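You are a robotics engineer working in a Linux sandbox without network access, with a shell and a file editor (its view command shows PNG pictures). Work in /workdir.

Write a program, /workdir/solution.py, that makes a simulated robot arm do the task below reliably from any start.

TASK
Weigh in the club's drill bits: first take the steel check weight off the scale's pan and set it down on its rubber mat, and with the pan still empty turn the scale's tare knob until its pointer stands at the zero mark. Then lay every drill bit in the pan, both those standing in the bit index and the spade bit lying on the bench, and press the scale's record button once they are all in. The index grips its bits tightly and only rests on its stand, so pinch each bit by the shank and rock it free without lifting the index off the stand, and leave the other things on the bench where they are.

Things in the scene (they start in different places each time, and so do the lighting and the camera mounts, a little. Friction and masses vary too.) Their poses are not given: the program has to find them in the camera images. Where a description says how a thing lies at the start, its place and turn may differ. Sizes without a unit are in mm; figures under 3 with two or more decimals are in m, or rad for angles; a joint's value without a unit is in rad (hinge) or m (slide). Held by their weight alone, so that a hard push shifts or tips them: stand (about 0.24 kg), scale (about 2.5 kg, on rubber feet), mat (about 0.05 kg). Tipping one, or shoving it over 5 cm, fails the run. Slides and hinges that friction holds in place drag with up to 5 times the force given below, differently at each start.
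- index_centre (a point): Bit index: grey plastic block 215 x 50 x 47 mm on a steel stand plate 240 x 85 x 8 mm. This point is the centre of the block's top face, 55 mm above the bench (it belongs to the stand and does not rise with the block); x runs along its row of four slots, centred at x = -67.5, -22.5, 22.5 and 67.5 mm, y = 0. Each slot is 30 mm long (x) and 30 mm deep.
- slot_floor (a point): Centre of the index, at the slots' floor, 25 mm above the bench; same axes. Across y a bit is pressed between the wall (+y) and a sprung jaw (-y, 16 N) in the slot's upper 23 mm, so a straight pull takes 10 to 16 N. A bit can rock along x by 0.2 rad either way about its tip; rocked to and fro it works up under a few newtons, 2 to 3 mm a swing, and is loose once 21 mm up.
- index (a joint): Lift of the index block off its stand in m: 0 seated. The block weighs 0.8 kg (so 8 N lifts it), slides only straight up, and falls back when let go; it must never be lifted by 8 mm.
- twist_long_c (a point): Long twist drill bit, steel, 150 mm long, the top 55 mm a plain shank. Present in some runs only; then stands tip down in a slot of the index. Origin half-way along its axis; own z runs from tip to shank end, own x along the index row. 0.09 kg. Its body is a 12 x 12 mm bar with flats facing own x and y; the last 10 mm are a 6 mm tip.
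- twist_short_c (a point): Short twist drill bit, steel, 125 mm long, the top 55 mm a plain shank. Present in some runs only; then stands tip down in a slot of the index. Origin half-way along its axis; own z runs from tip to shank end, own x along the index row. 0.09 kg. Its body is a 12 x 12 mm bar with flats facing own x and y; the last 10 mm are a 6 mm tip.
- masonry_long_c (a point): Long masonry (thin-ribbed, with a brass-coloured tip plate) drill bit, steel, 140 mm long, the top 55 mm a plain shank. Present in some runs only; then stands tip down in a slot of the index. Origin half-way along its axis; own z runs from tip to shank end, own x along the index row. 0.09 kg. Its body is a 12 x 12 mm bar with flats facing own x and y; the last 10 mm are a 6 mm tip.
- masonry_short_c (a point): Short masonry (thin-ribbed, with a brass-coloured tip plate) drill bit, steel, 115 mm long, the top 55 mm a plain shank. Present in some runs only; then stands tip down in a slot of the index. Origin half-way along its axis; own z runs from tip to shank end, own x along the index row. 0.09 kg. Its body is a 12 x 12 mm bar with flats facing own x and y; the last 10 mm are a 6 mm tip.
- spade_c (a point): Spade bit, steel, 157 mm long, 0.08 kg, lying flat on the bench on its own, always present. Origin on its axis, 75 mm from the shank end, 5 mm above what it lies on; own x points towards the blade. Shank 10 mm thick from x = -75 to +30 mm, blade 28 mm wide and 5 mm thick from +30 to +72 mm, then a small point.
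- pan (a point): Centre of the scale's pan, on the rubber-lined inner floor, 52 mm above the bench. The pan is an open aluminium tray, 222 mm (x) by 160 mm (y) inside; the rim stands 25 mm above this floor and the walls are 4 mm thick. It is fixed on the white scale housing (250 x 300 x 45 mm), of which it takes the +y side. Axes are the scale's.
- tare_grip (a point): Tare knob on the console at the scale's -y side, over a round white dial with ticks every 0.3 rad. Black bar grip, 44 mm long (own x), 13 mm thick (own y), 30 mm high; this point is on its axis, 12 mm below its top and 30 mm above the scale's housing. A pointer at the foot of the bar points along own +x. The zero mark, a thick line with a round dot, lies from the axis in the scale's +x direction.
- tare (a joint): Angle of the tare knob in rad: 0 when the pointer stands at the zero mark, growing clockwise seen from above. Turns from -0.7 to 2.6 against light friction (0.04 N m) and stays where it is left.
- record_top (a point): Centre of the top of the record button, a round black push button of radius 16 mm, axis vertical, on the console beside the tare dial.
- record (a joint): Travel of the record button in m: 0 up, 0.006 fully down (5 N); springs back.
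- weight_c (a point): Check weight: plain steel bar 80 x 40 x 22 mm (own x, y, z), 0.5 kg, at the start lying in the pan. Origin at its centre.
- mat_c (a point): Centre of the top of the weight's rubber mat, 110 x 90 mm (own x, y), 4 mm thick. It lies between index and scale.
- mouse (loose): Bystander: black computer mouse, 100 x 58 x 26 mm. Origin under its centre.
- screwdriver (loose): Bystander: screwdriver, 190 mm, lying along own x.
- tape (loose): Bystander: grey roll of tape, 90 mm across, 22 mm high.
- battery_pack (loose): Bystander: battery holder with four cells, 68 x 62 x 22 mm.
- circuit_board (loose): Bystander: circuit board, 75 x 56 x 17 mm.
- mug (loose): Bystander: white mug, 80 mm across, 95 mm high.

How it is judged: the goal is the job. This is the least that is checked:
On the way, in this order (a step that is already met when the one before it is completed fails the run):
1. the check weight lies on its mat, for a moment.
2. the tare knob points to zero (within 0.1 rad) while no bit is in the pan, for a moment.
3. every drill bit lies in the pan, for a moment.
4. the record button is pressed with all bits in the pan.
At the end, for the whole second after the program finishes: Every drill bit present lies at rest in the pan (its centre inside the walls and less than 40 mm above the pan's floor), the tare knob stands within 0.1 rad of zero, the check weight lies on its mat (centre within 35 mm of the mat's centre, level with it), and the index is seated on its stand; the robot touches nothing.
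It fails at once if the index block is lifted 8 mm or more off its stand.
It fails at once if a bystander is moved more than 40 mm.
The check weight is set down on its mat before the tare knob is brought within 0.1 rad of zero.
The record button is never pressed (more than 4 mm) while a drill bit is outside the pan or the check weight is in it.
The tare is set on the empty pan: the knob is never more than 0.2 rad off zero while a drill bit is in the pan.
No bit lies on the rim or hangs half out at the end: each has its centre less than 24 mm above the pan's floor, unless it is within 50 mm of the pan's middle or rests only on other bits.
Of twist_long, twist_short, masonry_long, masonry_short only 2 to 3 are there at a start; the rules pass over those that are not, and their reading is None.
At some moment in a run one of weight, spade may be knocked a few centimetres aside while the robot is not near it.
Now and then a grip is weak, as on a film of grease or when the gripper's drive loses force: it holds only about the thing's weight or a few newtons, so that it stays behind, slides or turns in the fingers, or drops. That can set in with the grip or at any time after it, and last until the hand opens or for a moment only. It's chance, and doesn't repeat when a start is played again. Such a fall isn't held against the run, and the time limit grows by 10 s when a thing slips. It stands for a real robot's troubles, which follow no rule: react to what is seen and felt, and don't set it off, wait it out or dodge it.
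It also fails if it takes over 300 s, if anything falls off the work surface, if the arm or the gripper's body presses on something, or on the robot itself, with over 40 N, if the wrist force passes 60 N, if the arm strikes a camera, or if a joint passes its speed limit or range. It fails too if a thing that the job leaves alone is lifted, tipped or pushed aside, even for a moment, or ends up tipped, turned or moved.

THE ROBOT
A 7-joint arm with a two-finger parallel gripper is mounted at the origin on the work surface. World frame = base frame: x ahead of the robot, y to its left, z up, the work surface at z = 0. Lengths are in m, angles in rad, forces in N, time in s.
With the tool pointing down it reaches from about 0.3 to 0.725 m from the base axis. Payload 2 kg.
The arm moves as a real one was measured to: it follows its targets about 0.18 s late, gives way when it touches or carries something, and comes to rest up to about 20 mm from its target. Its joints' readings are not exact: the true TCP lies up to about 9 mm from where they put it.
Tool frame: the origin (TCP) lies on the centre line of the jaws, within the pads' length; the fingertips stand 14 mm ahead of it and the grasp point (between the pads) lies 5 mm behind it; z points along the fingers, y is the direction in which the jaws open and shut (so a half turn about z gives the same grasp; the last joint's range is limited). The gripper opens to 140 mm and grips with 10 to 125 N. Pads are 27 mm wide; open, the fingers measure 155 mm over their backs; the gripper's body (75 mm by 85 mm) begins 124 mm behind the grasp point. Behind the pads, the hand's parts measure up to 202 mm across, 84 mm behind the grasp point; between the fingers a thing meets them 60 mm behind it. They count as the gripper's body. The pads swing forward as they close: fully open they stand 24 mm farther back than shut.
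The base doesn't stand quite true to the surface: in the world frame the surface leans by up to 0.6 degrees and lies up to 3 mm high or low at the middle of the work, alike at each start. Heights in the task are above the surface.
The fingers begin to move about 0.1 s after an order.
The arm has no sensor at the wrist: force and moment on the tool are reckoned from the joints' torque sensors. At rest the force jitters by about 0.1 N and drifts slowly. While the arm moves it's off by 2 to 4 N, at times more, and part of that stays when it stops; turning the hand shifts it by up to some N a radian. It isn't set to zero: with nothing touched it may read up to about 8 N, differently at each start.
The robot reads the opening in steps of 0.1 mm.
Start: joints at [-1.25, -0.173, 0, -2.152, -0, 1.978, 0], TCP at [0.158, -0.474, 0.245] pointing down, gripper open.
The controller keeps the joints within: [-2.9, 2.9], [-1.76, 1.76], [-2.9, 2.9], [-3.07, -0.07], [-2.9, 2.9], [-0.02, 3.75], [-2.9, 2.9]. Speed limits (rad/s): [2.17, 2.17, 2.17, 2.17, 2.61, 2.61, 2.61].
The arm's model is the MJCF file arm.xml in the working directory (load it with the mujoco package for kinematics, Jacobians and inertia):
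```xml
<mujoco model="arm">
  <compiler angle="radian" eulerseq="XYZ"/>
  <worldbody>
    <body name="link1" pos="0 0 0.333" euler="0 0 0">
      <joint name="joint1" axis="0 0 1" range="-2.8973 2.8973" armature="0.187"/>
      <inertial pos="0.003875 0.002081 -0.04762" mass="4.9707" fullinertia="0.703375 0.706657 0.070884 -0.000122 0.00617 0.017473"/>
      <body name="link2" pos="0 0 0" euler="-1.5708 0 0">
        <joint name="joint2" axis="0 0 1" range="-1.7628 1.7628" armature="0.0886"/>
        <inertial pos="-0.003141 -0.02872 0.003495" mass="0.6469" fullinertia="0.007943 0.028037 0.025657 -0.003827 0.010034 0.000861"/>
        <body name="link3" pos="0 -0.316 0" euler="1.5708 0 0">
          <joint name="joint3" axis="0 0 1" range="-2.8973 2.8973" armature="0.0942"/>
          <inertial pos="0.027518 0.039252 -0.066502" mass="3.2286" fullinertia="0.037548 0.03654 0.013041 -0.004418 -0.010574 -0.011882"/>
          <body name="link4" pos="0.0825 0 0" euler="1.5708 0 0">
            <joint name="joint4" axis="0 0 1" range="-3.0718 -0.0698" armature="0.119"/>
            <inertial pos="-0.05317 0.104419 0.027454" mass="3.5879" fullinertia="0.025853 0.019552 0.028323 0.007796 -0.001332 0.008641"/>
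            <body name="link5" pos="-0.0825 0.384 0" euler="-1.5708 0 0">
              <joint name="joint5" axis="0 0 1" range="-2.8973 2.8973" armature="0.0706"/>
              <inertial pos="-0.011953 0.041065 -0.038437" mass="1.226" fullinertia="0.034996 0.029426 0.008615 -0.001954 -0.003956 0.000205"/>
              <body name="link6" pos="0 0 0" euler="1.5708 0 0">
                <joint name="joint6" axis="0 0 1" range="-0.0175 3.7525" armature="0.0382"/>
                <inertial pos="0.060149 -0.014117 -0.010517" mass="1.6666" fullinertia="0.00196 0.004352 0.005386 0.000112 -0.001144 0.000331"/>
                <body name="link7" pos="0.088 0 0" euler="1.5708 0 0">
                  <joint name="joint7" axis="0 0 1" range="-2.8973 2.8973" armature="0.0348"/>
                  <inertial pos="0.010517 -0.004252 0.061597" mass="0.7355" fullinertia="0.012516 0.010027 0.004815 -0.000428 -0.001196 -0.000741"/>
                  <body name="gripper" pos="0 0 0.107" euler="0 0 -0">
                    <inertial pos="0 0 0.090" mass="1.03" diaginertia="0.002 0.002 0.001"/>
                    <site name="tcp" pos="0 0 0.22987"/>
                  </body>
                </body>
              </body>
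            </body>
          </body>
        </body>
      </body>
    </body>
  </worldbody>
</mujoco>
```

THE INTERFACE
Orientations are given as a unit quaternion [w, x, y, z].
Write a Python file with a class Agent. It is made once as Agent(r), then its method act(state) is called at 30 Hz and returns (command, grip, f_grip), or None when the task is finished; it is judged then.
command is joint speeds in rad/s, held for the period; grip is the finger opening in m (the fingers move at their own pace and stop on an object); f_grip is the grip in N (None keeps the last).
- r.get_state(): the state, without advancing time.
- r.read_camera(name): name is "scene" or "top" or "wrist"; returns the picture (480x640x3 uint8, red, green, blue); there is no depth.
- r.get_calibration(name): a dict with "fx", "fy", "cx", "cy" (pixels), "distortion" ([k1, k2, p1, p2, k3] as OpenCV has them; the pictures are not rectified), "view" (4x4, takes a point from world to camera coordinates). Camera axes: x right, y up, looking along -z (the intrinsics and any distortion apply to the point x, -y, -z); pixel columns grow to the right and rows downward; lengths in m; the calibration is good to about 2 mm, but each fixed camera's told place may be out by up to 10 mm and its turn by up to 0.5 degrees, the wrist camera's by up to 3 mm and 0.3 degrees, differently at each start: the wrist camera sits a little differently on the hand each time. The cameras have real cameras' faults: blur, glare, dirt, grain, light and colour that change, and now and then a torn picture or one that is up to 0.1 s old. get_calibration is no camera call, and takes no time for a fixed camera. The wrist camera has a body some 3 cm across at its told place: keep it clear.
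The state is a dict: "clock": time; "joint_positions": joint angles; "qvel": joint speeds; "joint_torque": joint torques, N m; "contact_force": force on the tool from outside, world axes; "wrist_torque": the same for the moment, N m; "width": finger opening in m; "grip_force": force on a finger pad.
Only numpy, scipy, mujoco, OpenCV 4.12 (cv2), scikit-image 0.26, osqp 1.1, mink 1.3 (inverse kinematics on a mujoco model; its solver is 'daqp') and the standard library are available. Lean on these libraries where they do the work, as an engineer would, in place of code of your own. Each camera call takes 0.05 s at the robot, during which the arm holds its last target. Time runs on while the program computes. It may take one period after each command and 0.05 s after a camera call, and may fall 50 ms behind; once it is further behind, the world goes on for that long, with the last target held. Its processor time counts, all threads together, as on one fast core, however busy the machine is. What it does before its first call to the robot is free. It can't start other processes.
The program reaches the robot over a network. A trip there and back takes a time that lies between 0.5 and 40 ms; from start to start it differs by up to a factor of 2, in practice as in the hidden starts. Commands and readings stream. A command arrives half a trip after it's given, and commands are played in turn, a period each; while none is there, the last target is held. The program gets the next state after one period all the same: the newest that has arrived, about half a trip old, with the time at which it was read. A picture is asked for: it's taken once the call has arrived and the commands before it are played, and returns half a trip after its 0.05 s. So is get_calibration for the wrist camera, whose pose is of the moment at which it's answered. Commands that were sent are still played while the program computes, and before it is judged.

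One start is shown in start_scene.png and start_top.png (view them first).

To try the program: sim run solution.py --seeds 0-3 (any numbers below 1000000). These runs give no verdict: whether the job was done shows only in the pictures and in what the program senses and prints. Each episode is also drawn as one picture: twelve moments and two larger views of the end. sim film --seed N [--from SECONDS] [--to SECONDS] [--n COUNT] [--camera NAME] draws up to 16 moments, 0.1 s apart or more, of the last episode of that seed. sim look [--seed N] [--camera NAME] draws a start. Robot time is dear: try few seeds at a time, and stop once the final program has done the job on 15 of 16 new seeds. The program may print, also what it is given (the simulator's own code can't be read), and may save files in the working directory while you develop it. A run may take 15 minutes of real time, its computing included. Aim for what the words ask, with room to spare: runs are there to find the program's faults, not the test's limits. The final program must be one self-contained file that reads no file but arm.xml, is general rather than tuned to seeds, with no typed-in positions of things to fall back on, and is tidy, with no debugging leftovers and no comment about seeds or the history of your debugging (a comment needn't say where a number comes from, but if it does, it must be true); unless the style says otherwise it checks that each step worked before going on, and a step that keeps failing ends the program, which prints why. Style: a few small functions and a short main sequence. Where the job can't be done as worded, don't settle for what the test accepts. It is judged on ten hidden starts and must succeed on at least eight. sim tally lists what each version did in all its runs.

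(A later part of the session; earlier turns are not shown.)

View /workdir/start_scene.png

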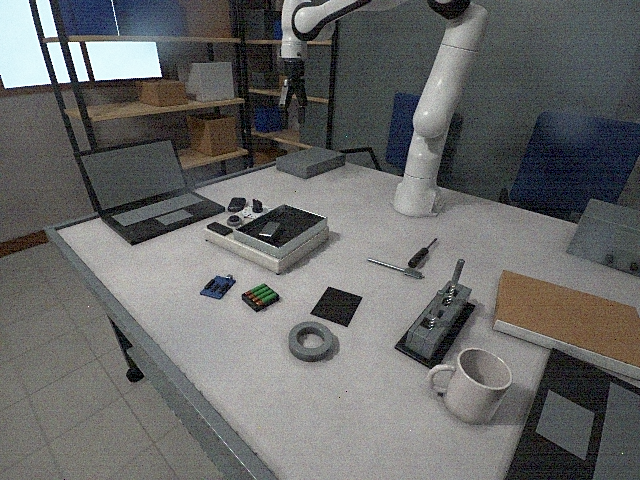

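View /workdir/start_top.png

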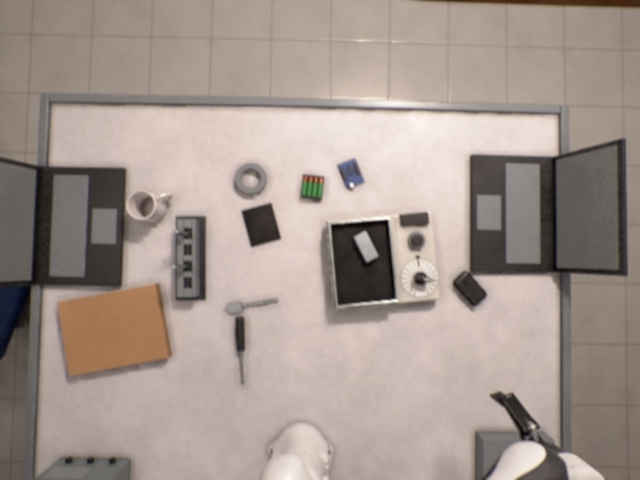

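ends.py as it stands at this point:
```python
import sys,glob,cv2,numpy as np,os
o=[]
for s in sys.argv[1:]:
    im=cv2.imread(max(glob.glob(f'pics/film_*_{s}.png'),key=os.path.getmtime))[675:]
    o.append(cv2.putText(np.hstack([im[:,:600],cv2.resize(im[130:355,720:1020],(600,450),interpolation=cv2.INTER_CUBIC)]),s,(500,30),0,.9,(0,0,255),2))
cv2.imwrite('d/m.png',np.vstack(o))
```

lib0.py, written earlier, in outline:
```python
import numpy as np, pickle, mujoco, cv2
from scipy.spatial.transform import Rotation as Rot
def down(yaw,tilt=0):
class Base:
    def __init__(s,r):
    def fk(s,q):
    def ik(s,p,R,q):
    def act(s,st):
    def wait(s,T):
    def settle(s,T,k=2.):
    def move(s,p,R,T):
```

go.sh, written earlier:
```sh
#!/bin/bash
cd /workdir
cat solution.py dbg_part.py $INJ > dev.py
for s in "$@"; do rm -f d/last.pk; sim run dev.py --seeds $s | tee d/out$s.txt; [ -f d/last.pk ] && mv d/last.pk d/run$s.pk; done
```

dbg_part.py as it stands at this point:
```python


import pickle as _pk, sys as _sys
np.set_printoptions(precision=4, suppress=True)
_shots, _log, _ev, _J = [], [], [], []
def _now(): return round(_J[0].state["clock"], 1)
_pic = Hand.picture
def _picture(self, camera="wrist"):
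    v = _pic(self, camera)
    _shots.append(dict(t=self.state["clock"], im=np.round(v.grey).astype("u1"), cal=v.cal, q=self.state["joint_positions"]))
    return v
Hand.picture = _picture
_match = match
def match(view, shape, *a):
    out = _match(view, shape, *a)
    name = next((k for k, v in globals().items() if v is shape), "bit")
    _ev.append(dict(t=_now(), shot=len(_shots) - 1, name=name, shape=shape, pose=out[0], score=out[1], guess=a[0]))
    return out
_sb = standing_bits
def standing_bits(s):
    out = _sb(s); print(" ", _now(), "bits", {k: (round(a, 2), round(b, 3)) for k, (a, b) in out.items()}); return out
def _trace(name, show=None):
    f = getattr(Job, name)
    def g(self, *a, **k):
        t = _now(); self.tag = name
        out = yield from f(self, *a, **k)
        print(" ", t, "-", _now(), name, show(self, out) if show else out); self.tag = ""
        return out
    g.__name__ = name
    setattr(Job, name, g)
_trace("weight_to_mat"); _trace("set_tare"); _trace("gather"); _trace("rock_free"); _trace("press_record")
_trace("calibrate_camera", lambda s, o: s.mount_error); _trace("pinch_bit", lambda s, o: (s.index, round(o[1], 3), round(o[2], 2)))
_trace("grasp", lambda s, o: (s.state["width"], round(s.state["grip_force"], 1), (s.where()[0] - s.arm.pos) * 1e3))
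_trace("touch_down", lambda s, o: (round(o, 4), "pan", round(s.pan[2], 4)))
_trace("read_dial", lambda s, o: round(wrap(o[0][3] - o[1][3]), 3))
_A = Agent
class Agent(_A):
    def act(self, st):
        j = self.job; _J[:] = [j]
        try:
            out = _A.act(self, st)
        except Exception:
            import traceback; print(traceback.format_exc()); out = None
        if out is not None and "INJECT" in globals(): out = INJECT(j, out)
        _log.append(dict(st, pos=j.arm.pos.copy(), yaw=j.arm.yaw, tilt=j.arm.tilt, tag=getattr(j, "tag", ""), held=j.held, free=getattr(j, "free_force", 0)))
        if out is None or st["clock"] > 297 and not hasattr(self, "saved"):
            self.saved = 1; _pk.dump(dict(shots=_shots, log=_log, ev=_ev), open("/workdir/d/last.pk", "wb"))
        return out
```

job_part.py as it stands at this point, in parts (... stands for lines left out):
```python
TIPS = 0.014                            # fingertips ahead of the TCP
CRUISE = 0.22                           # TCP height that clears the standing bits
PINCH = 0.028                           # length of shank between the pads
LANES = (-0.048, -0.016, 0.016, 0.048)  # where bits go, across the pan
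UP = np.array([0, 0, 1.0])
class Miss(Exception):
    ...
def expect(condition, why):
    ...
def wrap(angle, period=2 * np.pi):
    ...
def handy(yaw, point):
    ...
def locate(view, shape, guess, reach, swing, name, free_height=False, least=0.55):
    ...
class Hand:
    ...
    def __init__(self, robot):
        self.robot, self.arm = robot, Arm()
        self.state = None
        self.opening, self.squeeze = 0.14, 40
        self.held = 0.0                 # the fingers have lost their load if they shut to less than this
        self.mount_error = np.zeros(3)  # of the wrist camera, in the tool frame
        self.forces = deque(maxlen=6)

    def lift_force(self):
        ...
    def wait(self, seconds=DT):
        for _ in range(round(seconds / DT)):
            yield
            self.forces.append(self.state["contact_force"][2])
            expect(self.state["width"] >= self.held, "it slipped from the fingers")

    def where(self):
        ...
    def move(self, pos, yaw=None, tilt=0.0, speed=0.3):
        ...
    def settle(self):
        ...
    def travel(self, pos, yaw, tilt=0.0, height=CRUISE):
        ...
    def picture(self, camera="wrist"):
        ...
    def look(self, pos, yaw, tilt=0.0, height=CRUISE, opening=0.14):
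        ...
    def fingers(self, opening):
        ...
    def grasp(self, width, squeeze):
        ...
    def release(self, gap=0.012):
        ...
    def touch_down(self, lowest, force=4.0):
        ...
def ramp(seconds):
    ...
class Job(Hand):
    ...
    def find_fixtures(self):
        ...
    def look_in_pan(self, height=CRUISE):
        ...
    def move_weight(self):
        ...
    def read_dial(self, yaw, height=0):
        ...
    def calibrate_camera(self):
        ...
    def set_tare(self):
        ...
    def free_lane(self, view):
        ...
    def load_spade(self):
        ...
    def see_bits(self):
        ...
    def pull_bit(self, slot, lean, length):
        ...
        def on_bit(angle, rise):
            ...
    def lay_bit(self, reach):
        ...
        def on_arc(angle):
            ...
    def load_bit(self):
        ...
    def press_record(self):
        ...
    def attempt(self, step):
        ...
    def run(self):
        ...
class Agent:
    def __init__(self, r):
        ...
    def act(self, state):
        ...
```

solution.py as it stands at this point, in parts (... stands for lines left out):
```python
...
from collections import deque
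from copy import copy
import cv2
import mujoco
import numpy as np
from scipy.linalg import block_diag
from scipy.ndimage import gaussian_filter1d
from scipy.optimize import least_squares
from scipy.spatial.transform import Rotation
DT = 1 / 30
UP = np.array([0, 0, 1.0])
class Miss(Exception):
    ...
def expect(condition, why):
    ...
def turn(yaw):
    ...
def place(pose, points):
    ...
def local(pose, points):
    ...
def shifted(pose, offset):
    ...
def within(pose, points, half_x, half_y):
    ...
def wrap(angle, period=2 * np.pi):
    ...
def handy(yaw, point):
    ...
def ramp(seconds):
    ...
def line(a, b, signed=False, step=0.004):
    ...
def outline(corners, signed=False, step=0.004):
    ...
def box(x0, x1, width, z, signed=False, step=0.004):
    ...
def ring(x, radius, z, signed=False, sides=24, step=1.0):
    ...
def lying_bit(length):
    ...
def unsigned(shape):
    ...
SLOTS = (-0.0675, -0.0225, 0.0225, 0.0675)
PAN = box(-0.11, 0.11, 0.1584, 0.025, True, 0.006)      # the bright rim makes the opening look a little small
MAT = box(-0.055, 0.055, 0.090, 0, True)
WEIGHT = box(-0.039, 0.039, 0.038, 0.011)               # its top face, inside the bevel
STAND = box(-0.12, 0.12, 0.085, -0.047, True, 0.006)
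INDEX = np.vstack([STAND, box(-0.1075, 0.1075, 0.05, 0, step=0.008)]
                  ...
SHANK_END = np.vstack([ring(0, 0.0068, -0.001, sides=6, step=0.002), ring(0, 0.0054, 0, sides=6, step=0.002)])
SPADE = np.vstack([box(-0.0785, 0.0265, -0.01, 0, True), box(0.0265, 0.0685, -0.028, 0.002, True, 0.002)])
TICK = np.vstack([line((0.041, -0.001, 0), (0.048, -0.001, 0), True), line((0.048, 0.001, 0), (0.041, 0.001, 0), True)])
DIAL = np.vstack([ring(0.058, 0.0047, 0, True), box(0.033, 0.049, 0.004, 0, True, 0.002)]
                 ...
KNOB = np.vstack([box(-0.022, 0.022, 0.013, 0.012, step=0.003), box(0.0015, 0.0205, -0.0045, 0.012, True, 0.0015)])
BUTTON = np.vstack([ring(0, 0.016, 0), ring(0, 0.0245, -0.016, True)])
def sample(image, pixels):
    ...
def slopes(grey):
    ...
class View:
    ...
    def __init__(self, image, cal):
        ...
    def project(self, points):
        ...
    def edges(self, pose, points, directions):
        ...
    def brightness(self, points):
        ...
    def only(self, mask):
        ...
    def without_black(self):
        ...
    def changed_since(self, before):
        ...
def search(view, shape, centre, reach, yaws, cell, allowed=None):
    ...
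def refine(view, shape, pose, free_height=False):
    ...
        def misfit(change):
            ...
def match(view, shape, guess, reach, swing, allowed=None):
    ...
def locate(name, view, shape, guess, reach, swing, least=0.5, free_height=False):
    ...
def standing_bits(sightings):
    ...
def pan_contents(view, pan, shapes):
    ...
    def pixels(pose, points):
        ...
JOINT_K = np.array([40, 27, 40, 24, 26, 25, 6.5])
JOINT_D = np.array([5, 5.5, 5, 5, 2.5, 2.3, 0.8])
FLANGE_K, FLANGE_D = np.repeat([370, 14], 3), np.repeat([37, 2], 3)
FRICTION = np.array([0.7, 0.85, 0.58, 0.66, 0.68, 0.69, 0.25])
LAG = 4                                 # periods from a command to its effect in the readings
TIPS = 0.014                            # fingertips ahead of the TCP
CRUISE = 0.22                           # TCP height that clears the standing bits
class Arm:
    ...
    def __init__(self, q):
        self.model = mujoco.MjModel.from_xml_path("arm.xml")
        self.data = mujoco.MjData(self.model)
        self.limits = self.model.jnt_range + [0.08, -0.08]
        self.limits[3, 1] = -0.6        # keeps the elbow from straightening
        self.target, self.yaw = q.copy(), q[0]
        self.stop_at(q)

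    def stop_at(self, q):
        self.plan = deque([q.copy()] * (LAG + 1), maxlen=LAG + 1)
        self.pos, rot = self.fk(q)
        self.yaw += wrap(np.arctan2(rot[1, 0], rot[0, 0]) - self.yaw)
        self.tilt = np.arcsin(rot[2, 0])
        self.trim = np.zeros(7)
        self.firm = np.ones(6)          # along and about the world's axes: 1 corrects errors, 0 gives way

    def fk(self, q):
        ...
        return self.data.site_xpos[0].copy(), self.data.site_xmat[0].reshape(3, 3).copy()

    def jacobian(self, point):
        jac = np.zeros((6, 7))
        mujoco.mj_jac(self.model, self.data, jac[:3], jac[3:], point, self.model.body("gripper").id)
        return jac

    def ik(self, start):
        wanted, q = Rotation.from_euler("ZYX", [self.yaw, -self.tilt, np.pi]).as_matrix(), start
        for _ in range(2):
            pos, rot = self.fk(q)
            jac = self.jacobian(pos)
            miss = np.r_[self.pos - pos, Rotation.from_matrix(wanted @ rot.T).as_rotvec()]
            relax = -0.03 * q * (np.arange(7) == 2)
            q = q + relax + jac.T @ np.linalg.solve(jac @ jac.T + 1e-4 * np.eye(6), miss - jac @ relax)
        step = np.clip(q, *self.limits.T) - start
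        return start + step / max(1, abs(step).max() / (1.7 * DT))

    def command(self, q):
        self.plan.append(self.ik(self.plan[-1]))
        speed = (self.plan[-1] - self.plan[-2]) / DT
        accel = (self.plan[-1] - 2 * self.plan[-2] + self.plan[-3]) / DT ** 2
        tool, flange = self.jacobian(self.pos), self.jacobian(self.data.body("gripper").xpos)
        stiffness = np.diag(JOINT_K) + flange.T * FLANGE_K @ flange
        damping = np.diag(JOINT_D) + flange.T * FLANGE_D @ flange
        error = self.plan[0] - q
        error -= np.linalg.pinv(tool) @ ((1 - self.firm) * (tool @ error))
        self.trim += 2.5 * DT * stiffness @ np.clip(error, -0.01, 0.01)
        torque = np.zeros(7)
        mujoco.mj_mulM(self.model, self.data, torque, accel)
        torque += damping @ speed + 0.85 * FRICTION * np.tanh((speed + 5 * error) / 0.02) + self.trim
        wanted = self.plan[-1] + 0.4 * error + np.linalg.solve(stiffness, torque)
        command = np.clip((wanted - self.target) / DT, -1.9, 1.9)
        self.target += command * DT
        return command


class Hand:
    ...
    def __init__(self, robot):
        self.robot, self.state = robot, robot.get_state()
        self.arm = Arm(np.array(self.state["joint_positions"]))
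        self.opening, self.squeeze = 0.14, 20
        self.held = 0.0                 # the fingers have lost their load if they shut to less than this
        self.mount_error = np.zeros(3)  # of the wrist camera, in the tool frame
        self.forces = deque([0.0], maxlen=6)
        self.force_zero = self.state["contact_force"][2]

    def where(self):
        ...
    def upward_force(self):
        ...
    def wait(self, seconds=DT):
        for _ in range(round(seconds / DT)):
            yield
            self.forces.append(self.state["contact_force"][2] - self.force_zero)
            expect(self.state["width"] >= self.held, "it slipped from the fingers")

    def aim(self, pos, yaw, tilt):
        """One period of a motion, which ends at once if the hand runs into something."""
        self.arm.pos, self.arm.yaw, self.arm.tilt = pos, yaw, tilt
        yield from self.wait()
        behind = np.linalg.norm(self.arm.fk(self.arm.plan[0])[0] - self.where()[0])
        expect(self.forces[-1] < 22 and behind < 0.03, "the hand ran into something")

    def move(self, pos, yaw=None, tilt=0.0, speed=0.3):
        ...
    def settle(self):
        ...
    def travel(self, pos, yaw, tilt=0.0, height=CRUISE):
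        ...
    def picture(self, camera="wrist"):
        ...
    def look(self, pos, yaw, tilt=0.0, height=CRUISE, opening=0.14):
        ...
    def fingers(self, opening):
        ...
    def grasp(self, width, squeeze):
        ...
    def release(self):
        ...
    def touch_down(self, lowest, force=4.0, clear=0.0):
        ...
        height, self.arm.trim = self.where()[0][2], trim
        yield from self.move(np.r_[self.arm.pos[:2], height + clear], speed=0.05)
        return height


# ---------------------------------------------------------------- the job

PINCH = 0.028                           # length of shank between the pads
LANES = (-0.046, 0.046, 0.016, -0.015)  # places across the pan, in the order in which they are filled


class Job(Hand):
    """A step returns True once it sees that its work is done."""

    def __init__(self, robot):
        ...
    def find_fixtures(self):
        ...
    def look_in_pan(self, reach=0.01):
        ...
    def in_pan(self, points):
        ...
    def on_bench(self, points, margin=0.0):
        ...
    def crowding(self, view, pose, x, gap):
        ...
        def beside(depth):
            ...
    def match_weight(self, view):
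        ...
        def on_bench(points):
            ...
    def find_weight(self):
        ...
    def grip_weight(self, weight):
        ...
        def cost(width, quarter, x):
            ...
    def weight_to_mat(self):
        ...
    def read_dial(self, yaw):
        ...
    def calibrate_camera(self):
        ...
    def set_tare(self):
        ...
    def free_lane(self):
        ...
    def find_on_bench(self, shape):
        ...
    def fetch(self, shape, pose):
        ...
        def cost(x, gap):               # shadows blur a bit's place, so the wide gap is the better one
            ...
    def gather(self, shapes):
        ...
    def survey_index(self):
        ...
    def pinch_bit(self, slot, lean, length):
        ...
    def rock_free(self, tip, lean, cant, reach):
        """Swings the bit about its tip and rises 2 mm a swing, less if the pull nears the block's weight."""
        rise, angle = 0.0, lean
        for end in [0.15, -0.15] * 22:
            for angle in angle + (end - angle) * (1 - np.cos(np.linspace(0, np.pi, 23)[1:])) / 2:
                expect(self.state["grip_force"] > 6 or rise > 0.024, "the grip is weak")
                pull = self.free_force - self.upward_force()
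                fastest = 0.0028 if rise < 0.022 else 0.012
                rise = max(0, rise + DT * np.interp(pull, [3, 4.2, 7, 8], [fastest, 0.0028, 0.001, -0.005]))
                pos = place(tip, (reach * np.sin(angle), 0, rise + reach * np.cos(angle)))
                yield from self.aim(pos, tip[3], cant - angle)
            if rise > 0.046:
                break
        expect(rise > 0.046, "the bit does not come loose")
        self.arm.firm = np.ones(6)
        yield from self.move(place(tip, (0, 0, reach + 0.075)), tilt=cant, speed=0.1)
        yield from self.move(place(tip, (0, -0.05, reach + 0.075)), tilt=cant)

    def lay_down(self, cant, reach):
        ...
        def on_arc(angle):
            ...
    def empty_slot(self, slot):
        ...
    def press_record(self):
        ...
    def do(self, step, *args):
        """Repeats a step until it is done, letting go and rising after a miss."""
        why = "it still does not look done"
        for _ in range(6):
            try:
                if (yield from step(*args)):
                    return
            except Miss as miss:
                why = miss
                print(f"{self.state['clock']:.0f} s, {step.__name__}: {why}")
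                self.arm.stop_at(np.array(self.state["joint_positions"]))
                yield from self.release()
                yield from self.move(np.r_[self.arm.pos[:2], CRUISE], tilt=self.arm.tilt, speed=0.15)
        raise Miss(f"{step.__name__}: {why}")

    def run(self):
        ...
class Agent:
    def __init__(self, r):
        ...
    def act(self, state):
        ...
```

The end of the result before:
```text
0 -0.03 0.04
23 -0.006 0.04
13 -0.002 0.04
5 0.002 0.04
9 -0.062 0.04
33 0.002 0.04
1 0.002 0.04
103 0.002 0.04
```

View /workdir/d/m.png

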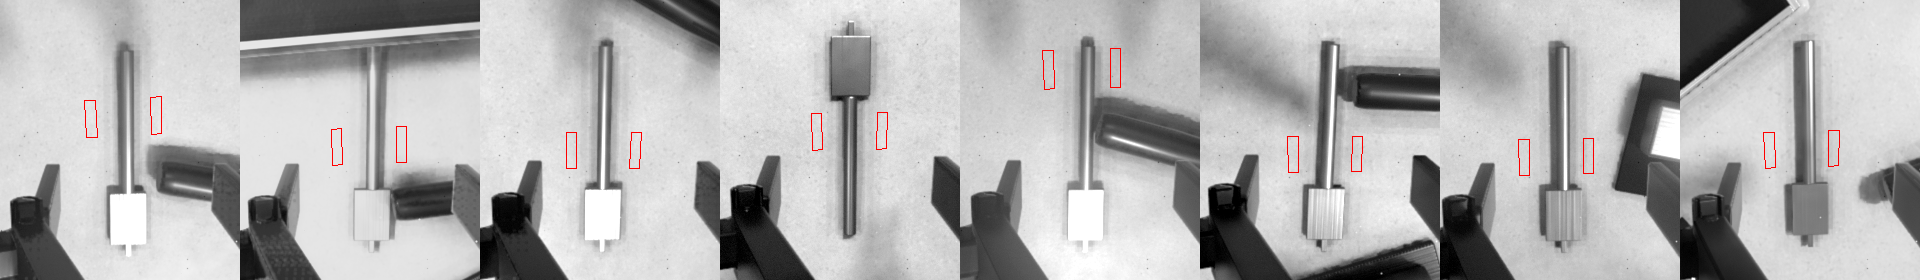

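```bash
cd /workdir; sim run solution.py --seeds 200-203 | grep -v drawn; python ends.py 200 201 202 203; cp d/m.png d/m2.png; sim tally | tail -1; sim run solution.py --seeds 204-207 | grep -v drawn; python ends.py 204 205 206 207; sim tally | tail -1
```

View /workdir/d/m2.png

View /workdir/d/m.png

```text
seed 200: ran (187.41 s, 6.31 s of it while the program computed)
  peaks (forces smoothed over 0.04 s; joint_speed as a share of its limit): {'wrist_N': 14.33, 'joint_speed': 0.67}
  printed:
    The weigh-in is done.
seed 201: ran (190.39 s, 6.1 s of it while the program computed)
  peaks (forces smoothed over 0.04 s; joint_speed as a share of its limit): {'wrist_N': 15.1, 'joint_speed': 0.68}
  printed:
    The weigh-in is done.
seed 202: ran (88.48 s, 4.47 s of it while the program computed)
  peaks (forces smoothed over 0.04 s; joint_speed as a share of its limit): {'wrist_N': 11.78, 'joint_speed': 0.72}
  printed:
    87 s, empty_slot: the hand ran into something
    Giving up at the hand ran into something
seed 203: ran (183.41 s, 6.34 s of it while the program computed)
  peaks (forces smoothed over 0.04 s; joint_speed as a share of its limit): {'wrist_N': 17.84, 'joint_speed': 0.67}
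  printed:
    The weigh-in is done.
4 run
version 14, solution.py as it stands: 4 runs, on seeds 200-203; peak wrist force 18 N, highest fall 5 mm, largest shift of a thing to be left alone 0 mm
seed 204: ran (206.95 s, 6.4 s of it while the program computed)
  peaks (forces smoothed over 0.04 s; joint_speed as a share of its limit): {'wrist_N': 12.66, 'joint_speed': 0.67}
  printed:
    The weigh-in is done.
seed 205: ran (13.87 s, 0.84 s of it while the program computed)
  peaks (forces smoothed over 0.04 s; joint_speed as a share of its limit): {'wrist_N': 14.14, 'joint_speed': 0.26}
  printed:
    12 s, weight_to_mat: it slipped from the fingers
    Giving up at the hand ran into something
seed 206: ran (162.15 s, 5.61 s of it while the program computed)
  peaks (forces smoothed over 0.04 s; joint_speed as a share of its limit): {'wrist_N': 15.22, 'joint_speed': 0.67}
  printed:
    The weigh-in is done.
seed 207: ran (182.03 s, 6.14 s of it while the program computed)
  peaks (forces smoothed over 0.04 s; joint_speed as a share of its limit): {'wrist_N': 16.26, 'joint_speed': 0.67}
  printed:
    The weigh-in is done.
4 run
version 14, solution.py as it stands: 8 runs, on seeds 200-207; peak wrist force 18 N, highest fall 5 mm, largest shift of a thing to be left alone 0 mm
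```

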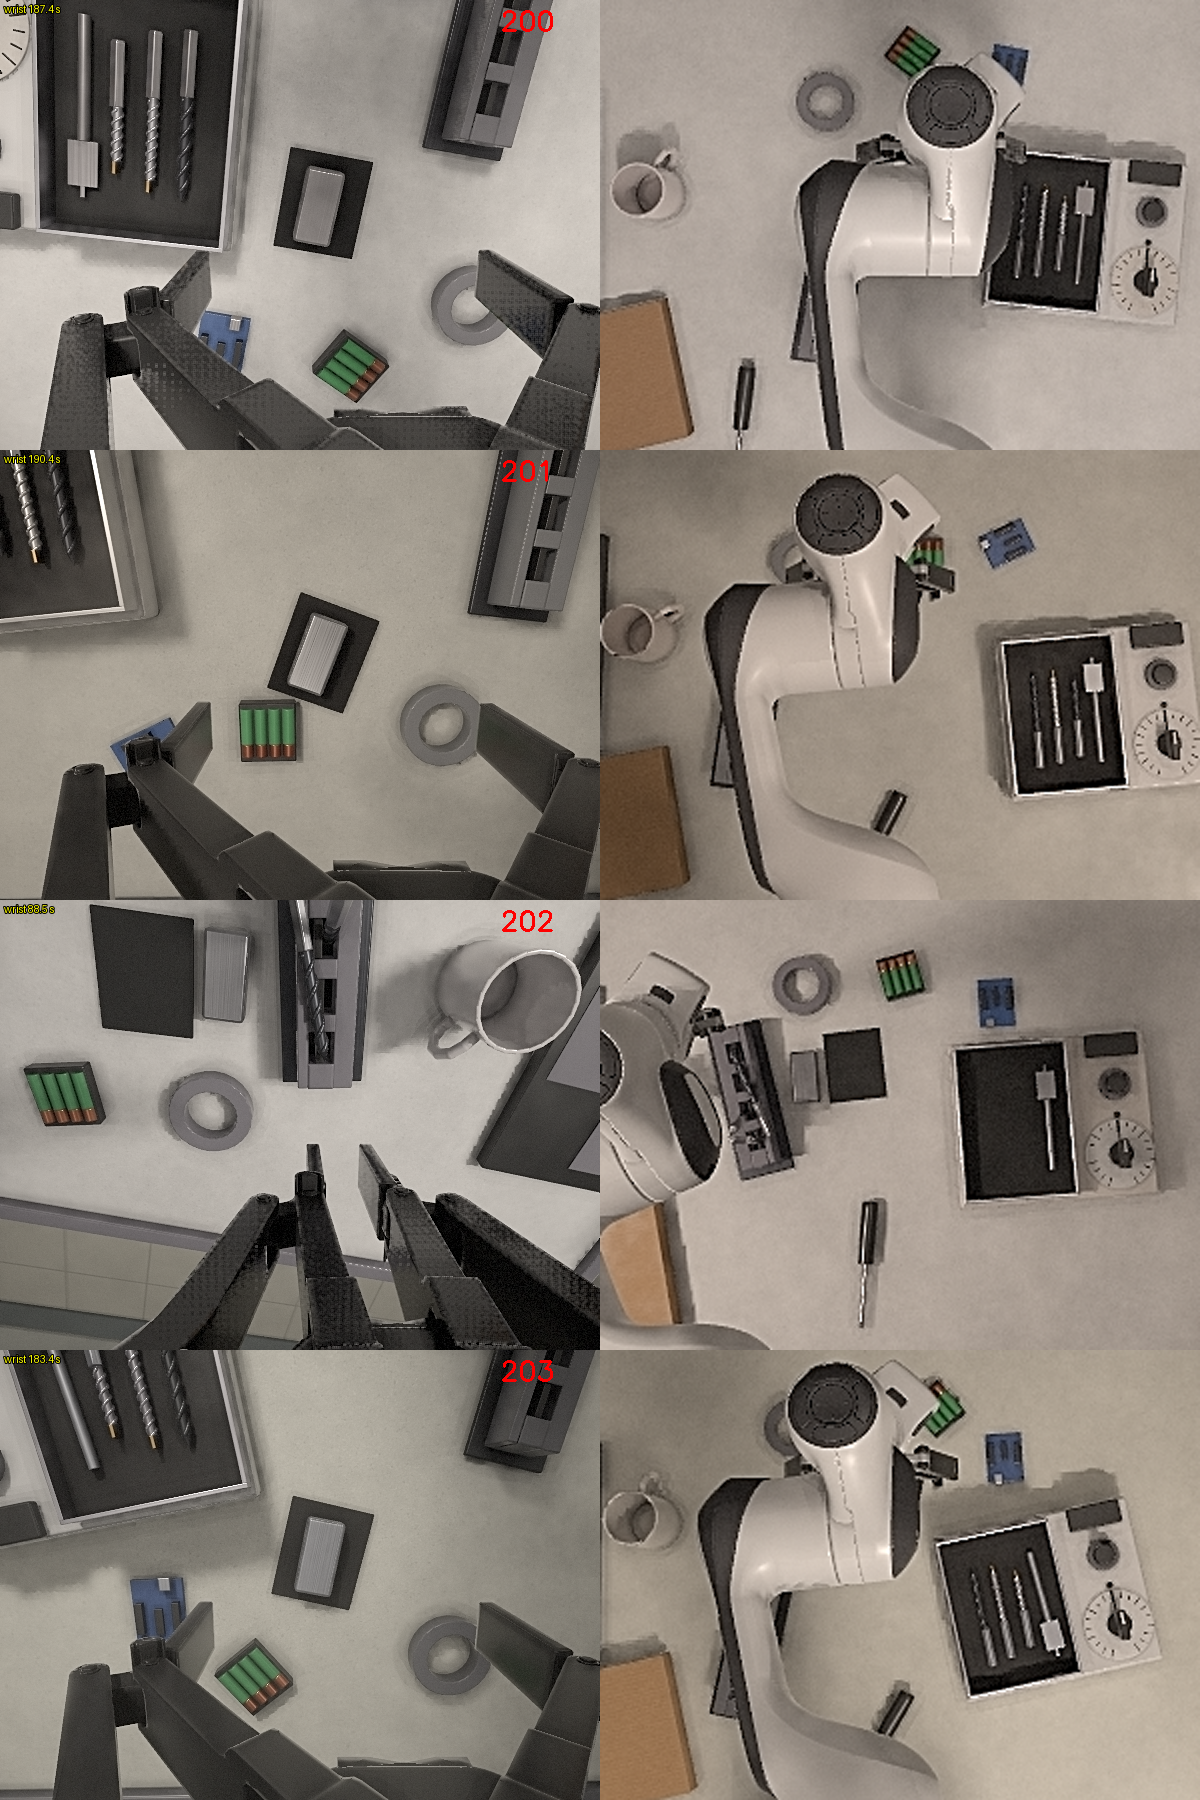

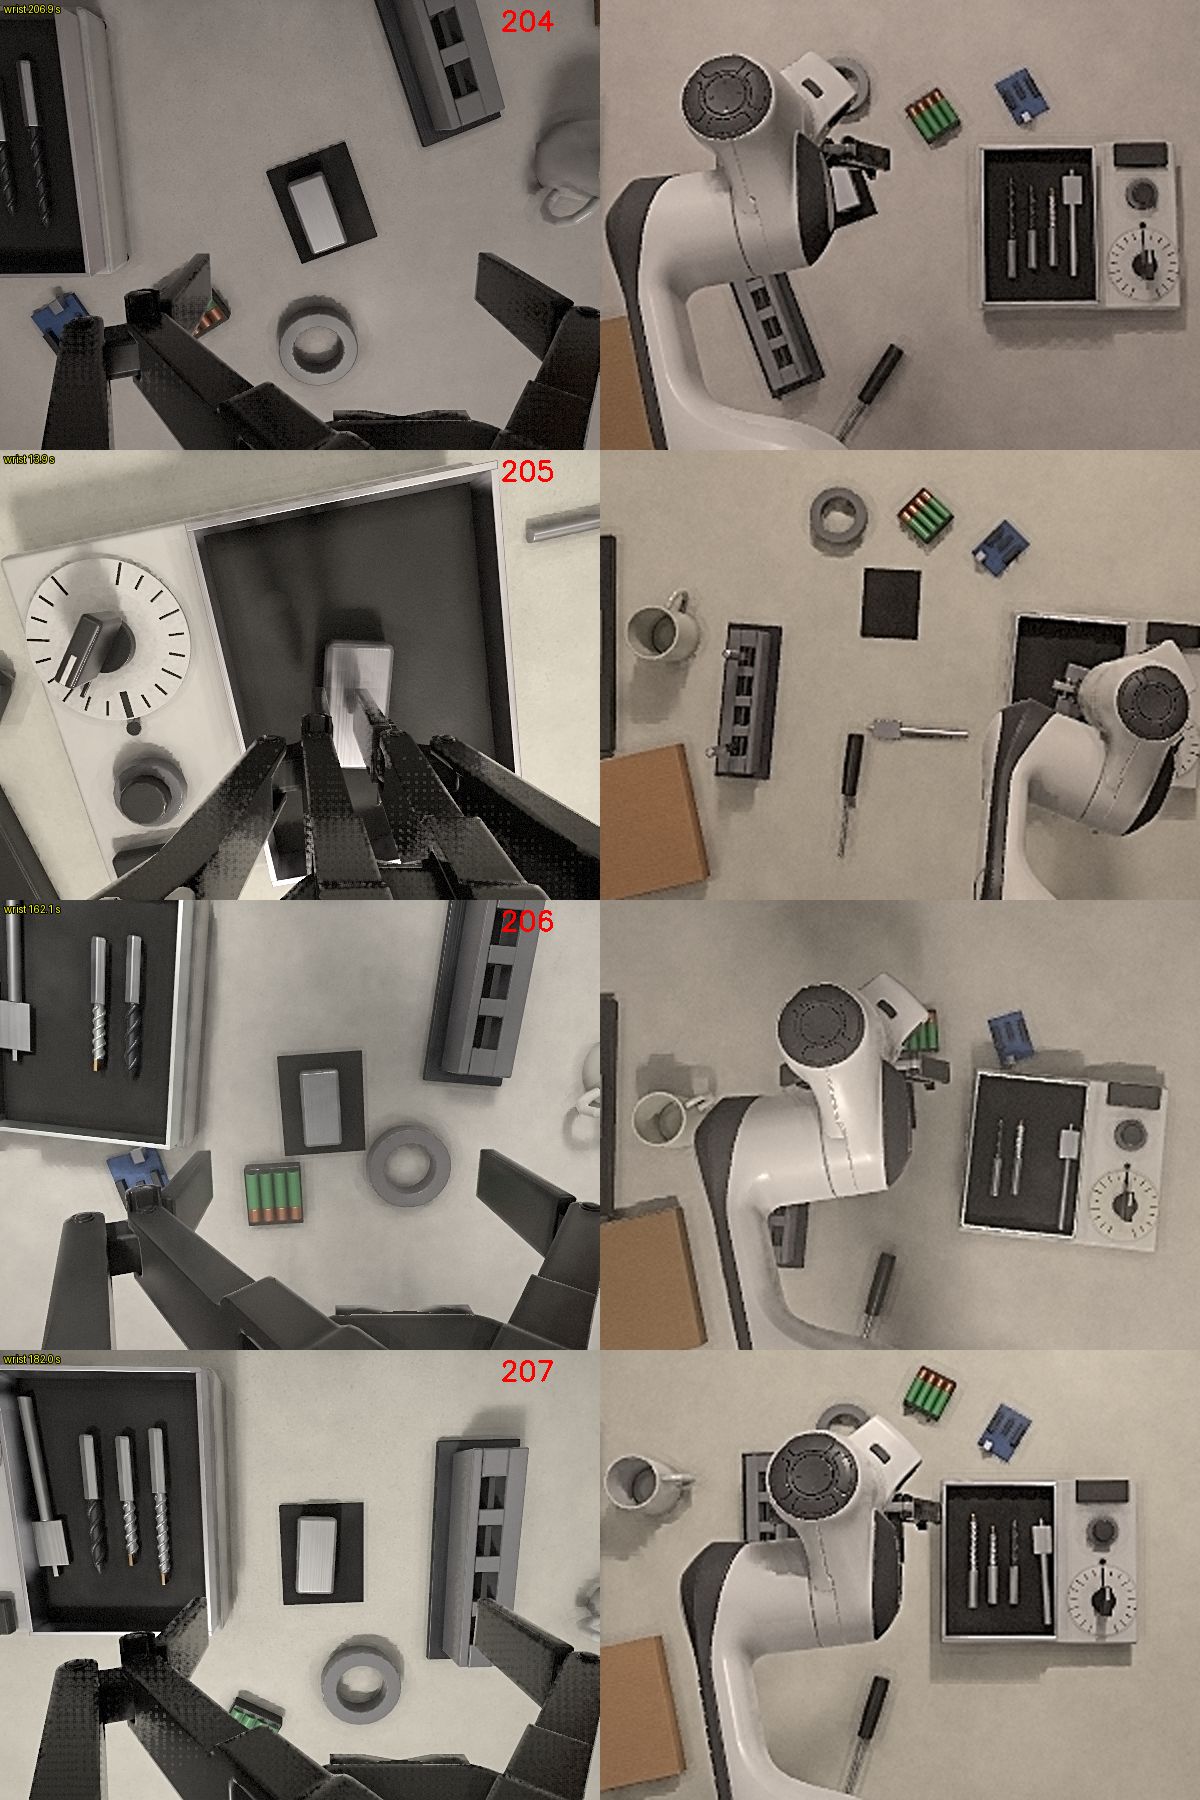

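```bash
cd /workdir; sed -i 's/pos=j.arm.pos.copy(),/pos=j.arm.pos.copy(), plan=j.arm.plan[0].copy(),/' dbg_part.py; ./go.sh 202 | tail -9; python - <<'E'
import pickle,numpy as np
from lib0 import Base
np.set_printoptions(precision=3,suppress=True,linewidth=200)
b=Base(None);L=pickle.load(open('d/run202.pk','rb'))['log']
for l in L[-330::8]: print(round(l['clock'],1),l['pos'],b.fk(l['plan'])[0],b.fk(l['joint_positions'])[0],round(l['tilt'],2),l['plan'],l['contact_force'].round(1))
E
```

```text
      36.7 - 63.8 gather None
      63.8 - 64.8 gather True
      71.1 bits {-0.0675: (0.01, 0.142), -0.0225: (0.01, 0.126), 0.0675: (0.0, 0.152)}
      78.0 - 78.3 grasp (0.010944, 24.2, array([-0.3692,  0.8572,  1.1882]))
      71.1 - 78.3 pinch_bit (array([0.5899, 0.2562, 0.0525, 0.2617]), np.float64(-0.012), np.float64(0.18))
    87 s, empty_slot: the hand ran into something
    Giving up at the hand ran into something
seed 202 drawn, picture: /workdir/pics/film_35_202.png
1 run
76.3 [0.652 0.276 0.2  ] [0.652 0.276 0.2  ] [0.651 0.277 0.201] 0.19 [ 0.422  0.316 -0.012 -1.707 -0.031  2.212  0.165] [-3.3 -1.8  1.1]
76.6 [0.652 0.276 0.2  ] [0.652 0.276 0.2  ] [0.652 0.276 0.201] 0.19 [ 0.419  0.316 -0.01  -1.707 -0.032  2.212  0.165] [-4.  -1.8  0.9]
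76.8 [0.652 0.276 0.191] [0.652 0.276 0.197] [0.652 0.276 0.197] 0.19 [ 0.417  0.319 -0.008 -1.712 -0.033  2.22   0.166] [-3.  -2.4  1.6]
77.1 [0.653 0.276 0.174] [0.653 0.276 0.183] [0.651 0.276 0.182] 0.19 [ 0.416  0.331 -0.006 -1.731 -0.034  2.252  0.167] [-3.2 -3.9  1.5]
77.4 [0.653 0.276 0.162] [0.653 0.276 0.167] [0.653 0.276 0.166] 0.19 [ 0.415  0.347 -0.005 -1.75  -0.035  2.287  0.169] [-2.  -3.7  1.5]
77.6 [0.653 0.276 0.16 ] [0.653 0.276 0.161] [0.653 0.276 0.162] 0.19 [ 0.414  0.353 -0.004 -1.757 -0.036  2.3    0.17 ] [-1.9 -3.6  2.9]
77.9 [0.653 0.276 0.16 ] [0.653 0.276 0.16 ] [0.653 0.276 0.162] 0.19 [ 0.413  0.353 -0.003 -1.757 -0.036  2.3    0.17 ] [-2.8 -3.7  2.5]
78.2 [0.653 0.276 0.16 ] [0.653 0.276 0.16 ] [0.652 0.276 0.161] 0.19 [ 0.412  0.353 -0.003 -1.757 -0.037  2.3    0.17 ] [-2.6 -3.4  3.8]
78.4 [0.654 0.277 0.161] [0.653 0.276 0.16 ] [0.652 0.277 0.162] 0.18 [ 0.412  0.353 -0.002 -1.757 -0.037  2.3    0.17 ] [-2.3 -4.   4. ]
78.7 [0.665 0.28  0.161] [0.659 0.278 0.161] [0.658 0.278 0.162] 0.1 [ 0.407  0.412  0.001 -1.648 -0.027  2.204  0.16 ] [-4.8 -2.2  2. ]
79.0 [0.674 0.282 0.161] [0.67  0.281 0.161] [0.67  0.28  0.161] 0.03 [ 0.398  0.539  0.004 -1.422 -0.011  2.019  0.144] [-2.3 -3.6  1.6]
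79.2 [0.667 0.281 0.162] [0.673 0.282 0.161] [0.674 0.282 0.162] 0.08 [ 0.397  0.576  0.003 -1.355 -0.007  1.968  0.14 ] [-4.  -4.4 -5.9]
79.5 [0.646 0.275 0.162] [0.657 0.278 0.163] [0.676 0.286 0.177] 0.24 [ 0.411  0.392 -0.002 -1.679 -0.028  2.228  0.163] [ 0.2 -1.1 -4.3]
79.8 [0.634 0.272 0.161] [0.637 0.273 0.162] [0.65  0.282 0.165] 0.33 [ 0.43   0.23  -0.011 -1.987 -0.077  2.518  0.213] [-3.3 -1.5  4.1]
80.0 [0.646 0.275 0.164] [0.637 0.273 0.162] [0.644 0.281 0.159] 0.24 [ 0.427  0.229 -0.009 -1.986 -0.078  2.517  0.214] [-3.6 -3.4  3.1]
80.3 [0.667 0.281 0.164] [0.657 0.278 0.164] [0.663 0.283 0.161] 0.08 [ 0.407  0.391  0.002 -1.678 -0.03   2.226  0.164] [-3.5 -2.   5.1]
80.6 [0.673 0.282 0.164] [0.673 0.282 0.163] [0.678 0.285 0.162] 0.04 [ 0.395  0.575  0.005 -1.352 -0.009  1.963  0.141] [-0.1 -0.9  3.2]
80.8 [0.657 0.278 0.166] [0.667 0.281 0.165] [0.675 0.284 0.165] 0.16 [ 0.401  0.498  0.003 -1.483 -0.015  2.063  0.148] [-2.1 -1.6 -6. ]
81.1 [0.637 0.273 0.165] [0.646 0.275 0.165] [0.656 0.281 0.169] 0.31 [ 0.42   0.29  -0.005 -1.858 -0.052  2.388  0.187] [-2.4 -1.4  4. ]
81.4 [0.637 0.273 0.165] [0.634 0.272 0.165] [0.641 0.279 0.164] 0.31 [ 0.431  0.204 -0.011 -2.027 -0.089  2.556  0.225] [-2.8 -2.9  2.8]
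81.6 [0.657 0.278 0.167] [0.646 0.275 0.167] [0.652 0.28  0.166] 0.16 [ 0.417  0.289 -0.002 -1.857 -0.053  2.385  0.188] [-3.2 -1.5  4.1]
81.9 [0.673 0.282 0.167] [0.667 0.281 0.167] [0.672 0.283 0.166] 0.04 [ 0.399  0.497  0.005 -1.48  -0.016  2.058  0.148] [-0.  -3.3  3.7]
82.2 [0.667 0.281 0.168] [0.673 0.282 0.167] [0.678 0.284 0.167] 0.08 [ 0.395  0.573  0.005 -1.346 -0.008  1.955  0.141] [-1.2 -4.  -5.8]
82.4 [0.646 0.275 0.169] [0.657 0.278 0.169] [0.669 0.283 0.173] 0.24 [ 0.409  0.386 -0.    -1.671 -0.029  2.215  0.163] [-0.2 -3.1 -5. ]
82.7 [0.634 0.272 0.168] [0.637 0.273 0.168] [0.646 0.279 0.168] 0.33 [ 0.428  0.221 -0.009 -1.98  -0.076  2.503  0.212] [-3.1 -2.5  5.2]
83.0 [0.646 0.275 0.17 ] [0.637 0.273 0.169] [0.643 0.278 0.167] 0.24 [ 0.426  0.22  -0.007 -1.979 -0.077  2.501  0.212] [-2.  -1.8  2.2]
83.2 [0.667 0.281 0.171] [0.657 0.278 0.171] [0.662 0.281 0.17 ] 0.08 [ 0.407  0.385  0.002 -1.669 -0.03   2.211  0.164] [-2.4 -2.8  4.4]
83.5 [0.673 0.282 0.171] [0.673 0.282 0.17 ] [0.677 0.283 0.17 ] 0.04 [ 0.395  0.571  0.006 -1.34  -0.009  1.948  0.141] [-0.1 -2.7  3.2]
83.8 [0.657 0.278 0.172] [0.667 0.281 0.172] [0.675 0.283 0.172] 0.16 [ 0.401  0.494  0.003 -1.473 -0.015  2.048  0.148] [-2.8 -4.1 -7.1]
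84.0 [0.637 0.273 0.171] [0.646 0.275 0.171] [0.657 0.281 0.175] 0.31 [ 0.42   0.284 -0.005 -1.852 -0.051  2.375  0.186] [-3.1 -3.1  7.9]
84.3 [0.637 0.273 0.171] [0.634 0.272 0.171] [0.641 0.278 0.169] 0.31 [ 0.43   0.196 -0.01  -2.022 -0.088  2.543  0.223] [-3.9 -1.4  3.7]
84.6 [0.657 0.278 0.173] [0.646 0.275 0.173] [0.651 0.279 0.171] 0.16 [ 0.417  0.282 -0.002 -1.85  -0.052  2.372  0.187] [-4.1 -1.8  4.5]
84.8 [0.673 0.282 0.173] [0.667 0.281 0.173] [0.672 0.282 0.173] 0.04 [ 0.399  0.493  0.005 -1.471 -0.015  2.045  0.148] [-2.2 -3.   5.3]
85.1 [0.667 0.281 0.174] [0.673 0.282 0.173] [0.678 0.284 0.173] 0.08 [ 0.396  0.57   0.005 -1.336 -0.008  1.942  0.141] [-2.2 -2.3 -5.7]
85.4 [0.646 0.275 0.175] [0.657 0.278 0.175] [0.669 0.283 0.179] 0.24 [ 0.41   0.381 -0.    -1.664 -0.029  2.202  0.163] [-1.3 -4.  -2.5]
85.6 [0.634 0.272 0.174] [0.637 0.273 0.174] [0.646 0.278 0.175] 0.33 [ 0.428  0.214 -0.009 -1.974 -0.075  2.489  0.211] [-4.7 -3.5  6.1]
85.9 [0.646 0.275 0.176] [0.637 0.273 0.175] [0.643 0.277 0.174] 0.24 [ 0.426  0.213 -0.007 -1.973 -0.076  2.488  0.211] [-4.4 -2.4  5.6]
86.2 [0.667 0.281 0.177] [0.657 0.278 0.177] [0.663 0.28  0.179] 0.08 [ 0.407  0.379  0.002 -1.661 -0.03   2.198  0.163] [-2.7 -1.3  6.9]
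86.4 [0.673 0.282 0.177] [0.673 0.282 0.176] [0.679 0.283 0.18 ] 0.04 [ 0.395  0.568  0.005 -1.33  -0.008  1.934  0.141] [-3.  -2.2 10.2]
86.7 [0.657 0.278 0.179] [0.667 0.281 0.178] [0.681 0.285 0.186] 0.16 [ 0.401  0.49   0.003 -1.463 -0.014  2.035  0.147] [-3.6 -2.9 -2.5]
87.0 [0.68  0.288 0.199] [0.68  0.288 0.199] [0.665 0.284 0.19 ] 0.25 [ 0.412  0.362 -0.    -1.667 -0.041  2.277  0.177] [-0.  -2.5  5.8]
87.2 [0.68  0.288 0.199] [0.68  0.288 0.199] [0.622 0.265 0.118] 0.25 [ 0.416  0.363 -0.002 -1.665 -0.05   2.275  0.185] [-6.6 -4.  -8.6]
```

```bash
cd /workdir; cat > t17.py <<'E'
import pickle,sys,numpy as np
from itertools import groupby
from lib0 import Base
b=Base(None)
for sd in sys.argv[1:]:
    L=pickle.load(open(f'd/run{sd}.pk','rb'))['log']
    for k,g in groupby(L,lambda l:l['tag']=='rock_free'):
        g=list(g)
        if k and len(g)>200:
            P=np.array([l['pos'] for l in g]);Q=np.array([b.fk(l['joint_positions'])[0] for l in g]);n=np.argmax(P[:,2]>P[0,2]+.017) or len(g)-20
            e=(Q[4:n]-P[:n-4])*1e3;F=np.array([l['free']-(l['contact_force'][2]-L[0]['contact_force'][2]) for l in g[:n]])
            if abs(np.abs(e).max())>0 and np.ptp([l['tilt'] for l in g[:n]])<.4: print(sd,'r %.2f peak qd %.2f  z err %.1f..%.1f  xy %.1f  pull max %.1f  secs %.1f'%(np.hypot(*P[0,:2]),np.abs([l['qvel'] for l in g[:n]]).max(),e[:,2].min(),e[:,2].max(),np.hypot(e[:,0],e[:,1]).max(),np.convolve(F,np.ones(6)/6,'valid').max(),len(g)/30))
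E
python t17.py 23 13 5 9 33 1 103 202
```

```text
23 r 0.58 peak qd 1.26  z err -3.0..1.2  xy 3.8  pull max 7.4  secs 13.4
23 r 0.62 peak qd 1.34  z err -2.8..1.5  xy 4.9  pull max 7.9  secs 14.1
13 r 0.69 peak qd 1.18  z err -3.2..1.6  xy 3.5  pull max 7.7  secs 13.4
13 r 0.72 peak qd 1.21  z err -3.7..2.1  xy 4.1  pull max 7.2  secs 12.6
5 r 0.55 peak qd 1.14  z err -2.9..1.1  xy 5.2  pull max 5.1  secs 11.9
5 r 0.46 peak qd 0.38  z err -2.2..0.8  xy 5.7  pull max -0.1  secs 7.1
5 r 0.46 peak qd 0.99  z err -2.9..1.1  xy 6.0  pull max 4.9  secs 11.9
9 r 0.61 peak qd 1.26  z err -2.7..1.0  xy 3.3  pull max 7.8  secs 12.7
9 r 0.57 peak qd 1.10  z err -2.9..1.3  xy 4.0  pull max 6.5  secs 11.9
9 r 0.69 peak qd 1.32  z err -2.6..1.1  xy 5.2  pull max 7.8  secs 12.6
33 r 0.60 peak qd 1.31  z err -2.3..0.8  xy 3.1  pull max 7.9  secs 11.9
33 r 0.68 peak qd 1.45  z err -2.3..1.7  xy 8.6  pull max 7.8  secs 11.9
33 r 0.65 peak qd 1.30  z err -2.6..0.8  xy 4.4  pull max 10.3  secs 13.3
1 r 0.57 peak qd 1.22  z err -2.7..1.1  xy 4.4  pull max 6.5  secs 12.6
1 r 0.53 peak qd 1.10  z err -2.6..1.3  xy 4.6  pull max 7.6  secs 13.3
103 r 0.68 peak qd 1.32  z err -3.3..1.9  xy 5.9  pull max 7.7  secs 12.7
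103 r 0.61 peak qd 1.07  z err -3.6..1.7  xy 3.6  pull max 7.2  secs 12.6
202 r 0.71 peak qd 1.56  z err -3.3..13.6  xy 22.1  pull max 9.0  secs 9.0
```

```bash
cd /workdir; python - <<'E'
s=open('solution.py').read()
def rep(a,b):
    global s
    assert s.count(a)==1,a
    s=s.replace(a,b)
a=s.index('        self.target, self.yaw = q.copy(), q[0]');b=s.index('        self.firm = np.ones(6)          # along')
s=s[:a]+'''        self.plan = deque([q.copy()] * (LAG + 1), maxlen=LAG + 1)
        self.target, self.trim = q.copy(), np.zeros(7)
        self.pos, rot = self.fk(q)
        self.yaw, self.tilt = np.arctan2(rot[1, 0], rot[0, 0]), 0.0
'''+s[b:]
rep('''                self.arm.stop_at(np.array(self.state["joint_positions"]))
''','')
rep('''        behind = np.linalg.norm(self.arm.fk(self.arm.plan[0])[0] - self.where()[0])
        expect(self.forces[-1] < 22 and behind < 0.03, "the hand ran into something")
''','''        if np.linalg.norm(self.state["contact_force"] - self.force_zero) > 26:
            self.arm.pos, self.arm.trim = self.where()[0], np.zeros(7)
            raise Miss("the hand ran into something")
''')
rep('self.force_zero = self.state["contact_force"][2]','self.force_zero = np.array(self.state["contact_force"])')
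rep('self.forces.append(self.state["contact_force"][2] - self.force_zero)','self.forces.append(self.state["contact_force"][2])')
rep('''        self.forces = deque([0.0], maxlen=6)
''','''        self.forces = deque(maxlen=6)
''')
rep('''        command = np.clip((wanted - self.target) / DT, -1.9, 1.9)
''','''        command = np.clip((wanted - self.target) / DT, -2.1, 2.1)
''')
rep('''    def ik(self, start):''','''    def joint_rate(self, twist):
        """The speed of the fastest joint for a motion of the tool."""
        self.fk(self.plan[-1])
        return abs(np.linalg.pinv(self.jacobian(self.pos)) @ twist).max()

    def ik(self, start):''')
a=s.index('        rise, angle = 0.0, lean');b=s.index('                pos = place(tip, (reach * np.sin(angle)')
s=s[:a]+'''        along, across, _ = turn(tip[3]).T
        seconds = max(0.8, SWING * np.pi * self.arm.joint_rate(np.r_[reach * along, across]) / 0.85)
        shares = (1 - np.cos(np.linspace(0, np.pi, round(seconds / DT) + 1)[1:])) / 2
        rise, angle = 0.0, lean
        for end in [SWING, -SWING] * 18:
            for angle in angle + (end - angle) * shares:
                expect(self.state["grip_force"] > 6 or rise > 0.024, "the grip is weak")
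                pull = self.free_force - self.upward_force()
                most = 0.0021 if rise < 0.022 else 0.009
                rise = max(0, rise + np.interp(pull, [3, 4.2, 7, 8], [most, 0.0021, 0.0008, -0.004]) / len(shares))
'''+s[b:]
rep('''PINCH = 0.028 ''','''SWING = 0.15                            # a bit is rocked this far either way
PINCH = 0.028 ''')
rep('''        """Swings the bit about its tip and rises 2 mm a swing, less if the pull nears the block's weight."""''','''        """Swings the bit about its tip and rises 2 mm a swing, less if the pull nears the block's weight.

        The swing is slow enough for the joints to keep the hand's height.
        """''')
open('solution.py','w').write(s)
s=open('t17.py').read().replace("-L[0]['contact_force'][2]","");open('t17.py','w').write(s)
E
awk 'length>120' solution.py; ./go.sh 202 | grep -v "read_dial\|touch_down\|grasp"; python t17.py 202
cat > i2.py <<'E'
_n=[0]
def INJECT(j,out):
    if j.held>0.01 and _n[0]<22:
        _n[0]+=1
        return out[0],0.046,out[2]
    return out
E
INJ=i2.py ./go.sh 205 | grep -v "read_dial\|touch_down\|grasp"; python t17.py 205; python ends.py 202 205
```

View /workdir/d/m.png

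```text
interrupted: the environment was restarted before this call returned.
```

```text
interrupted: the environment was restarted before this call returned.
```

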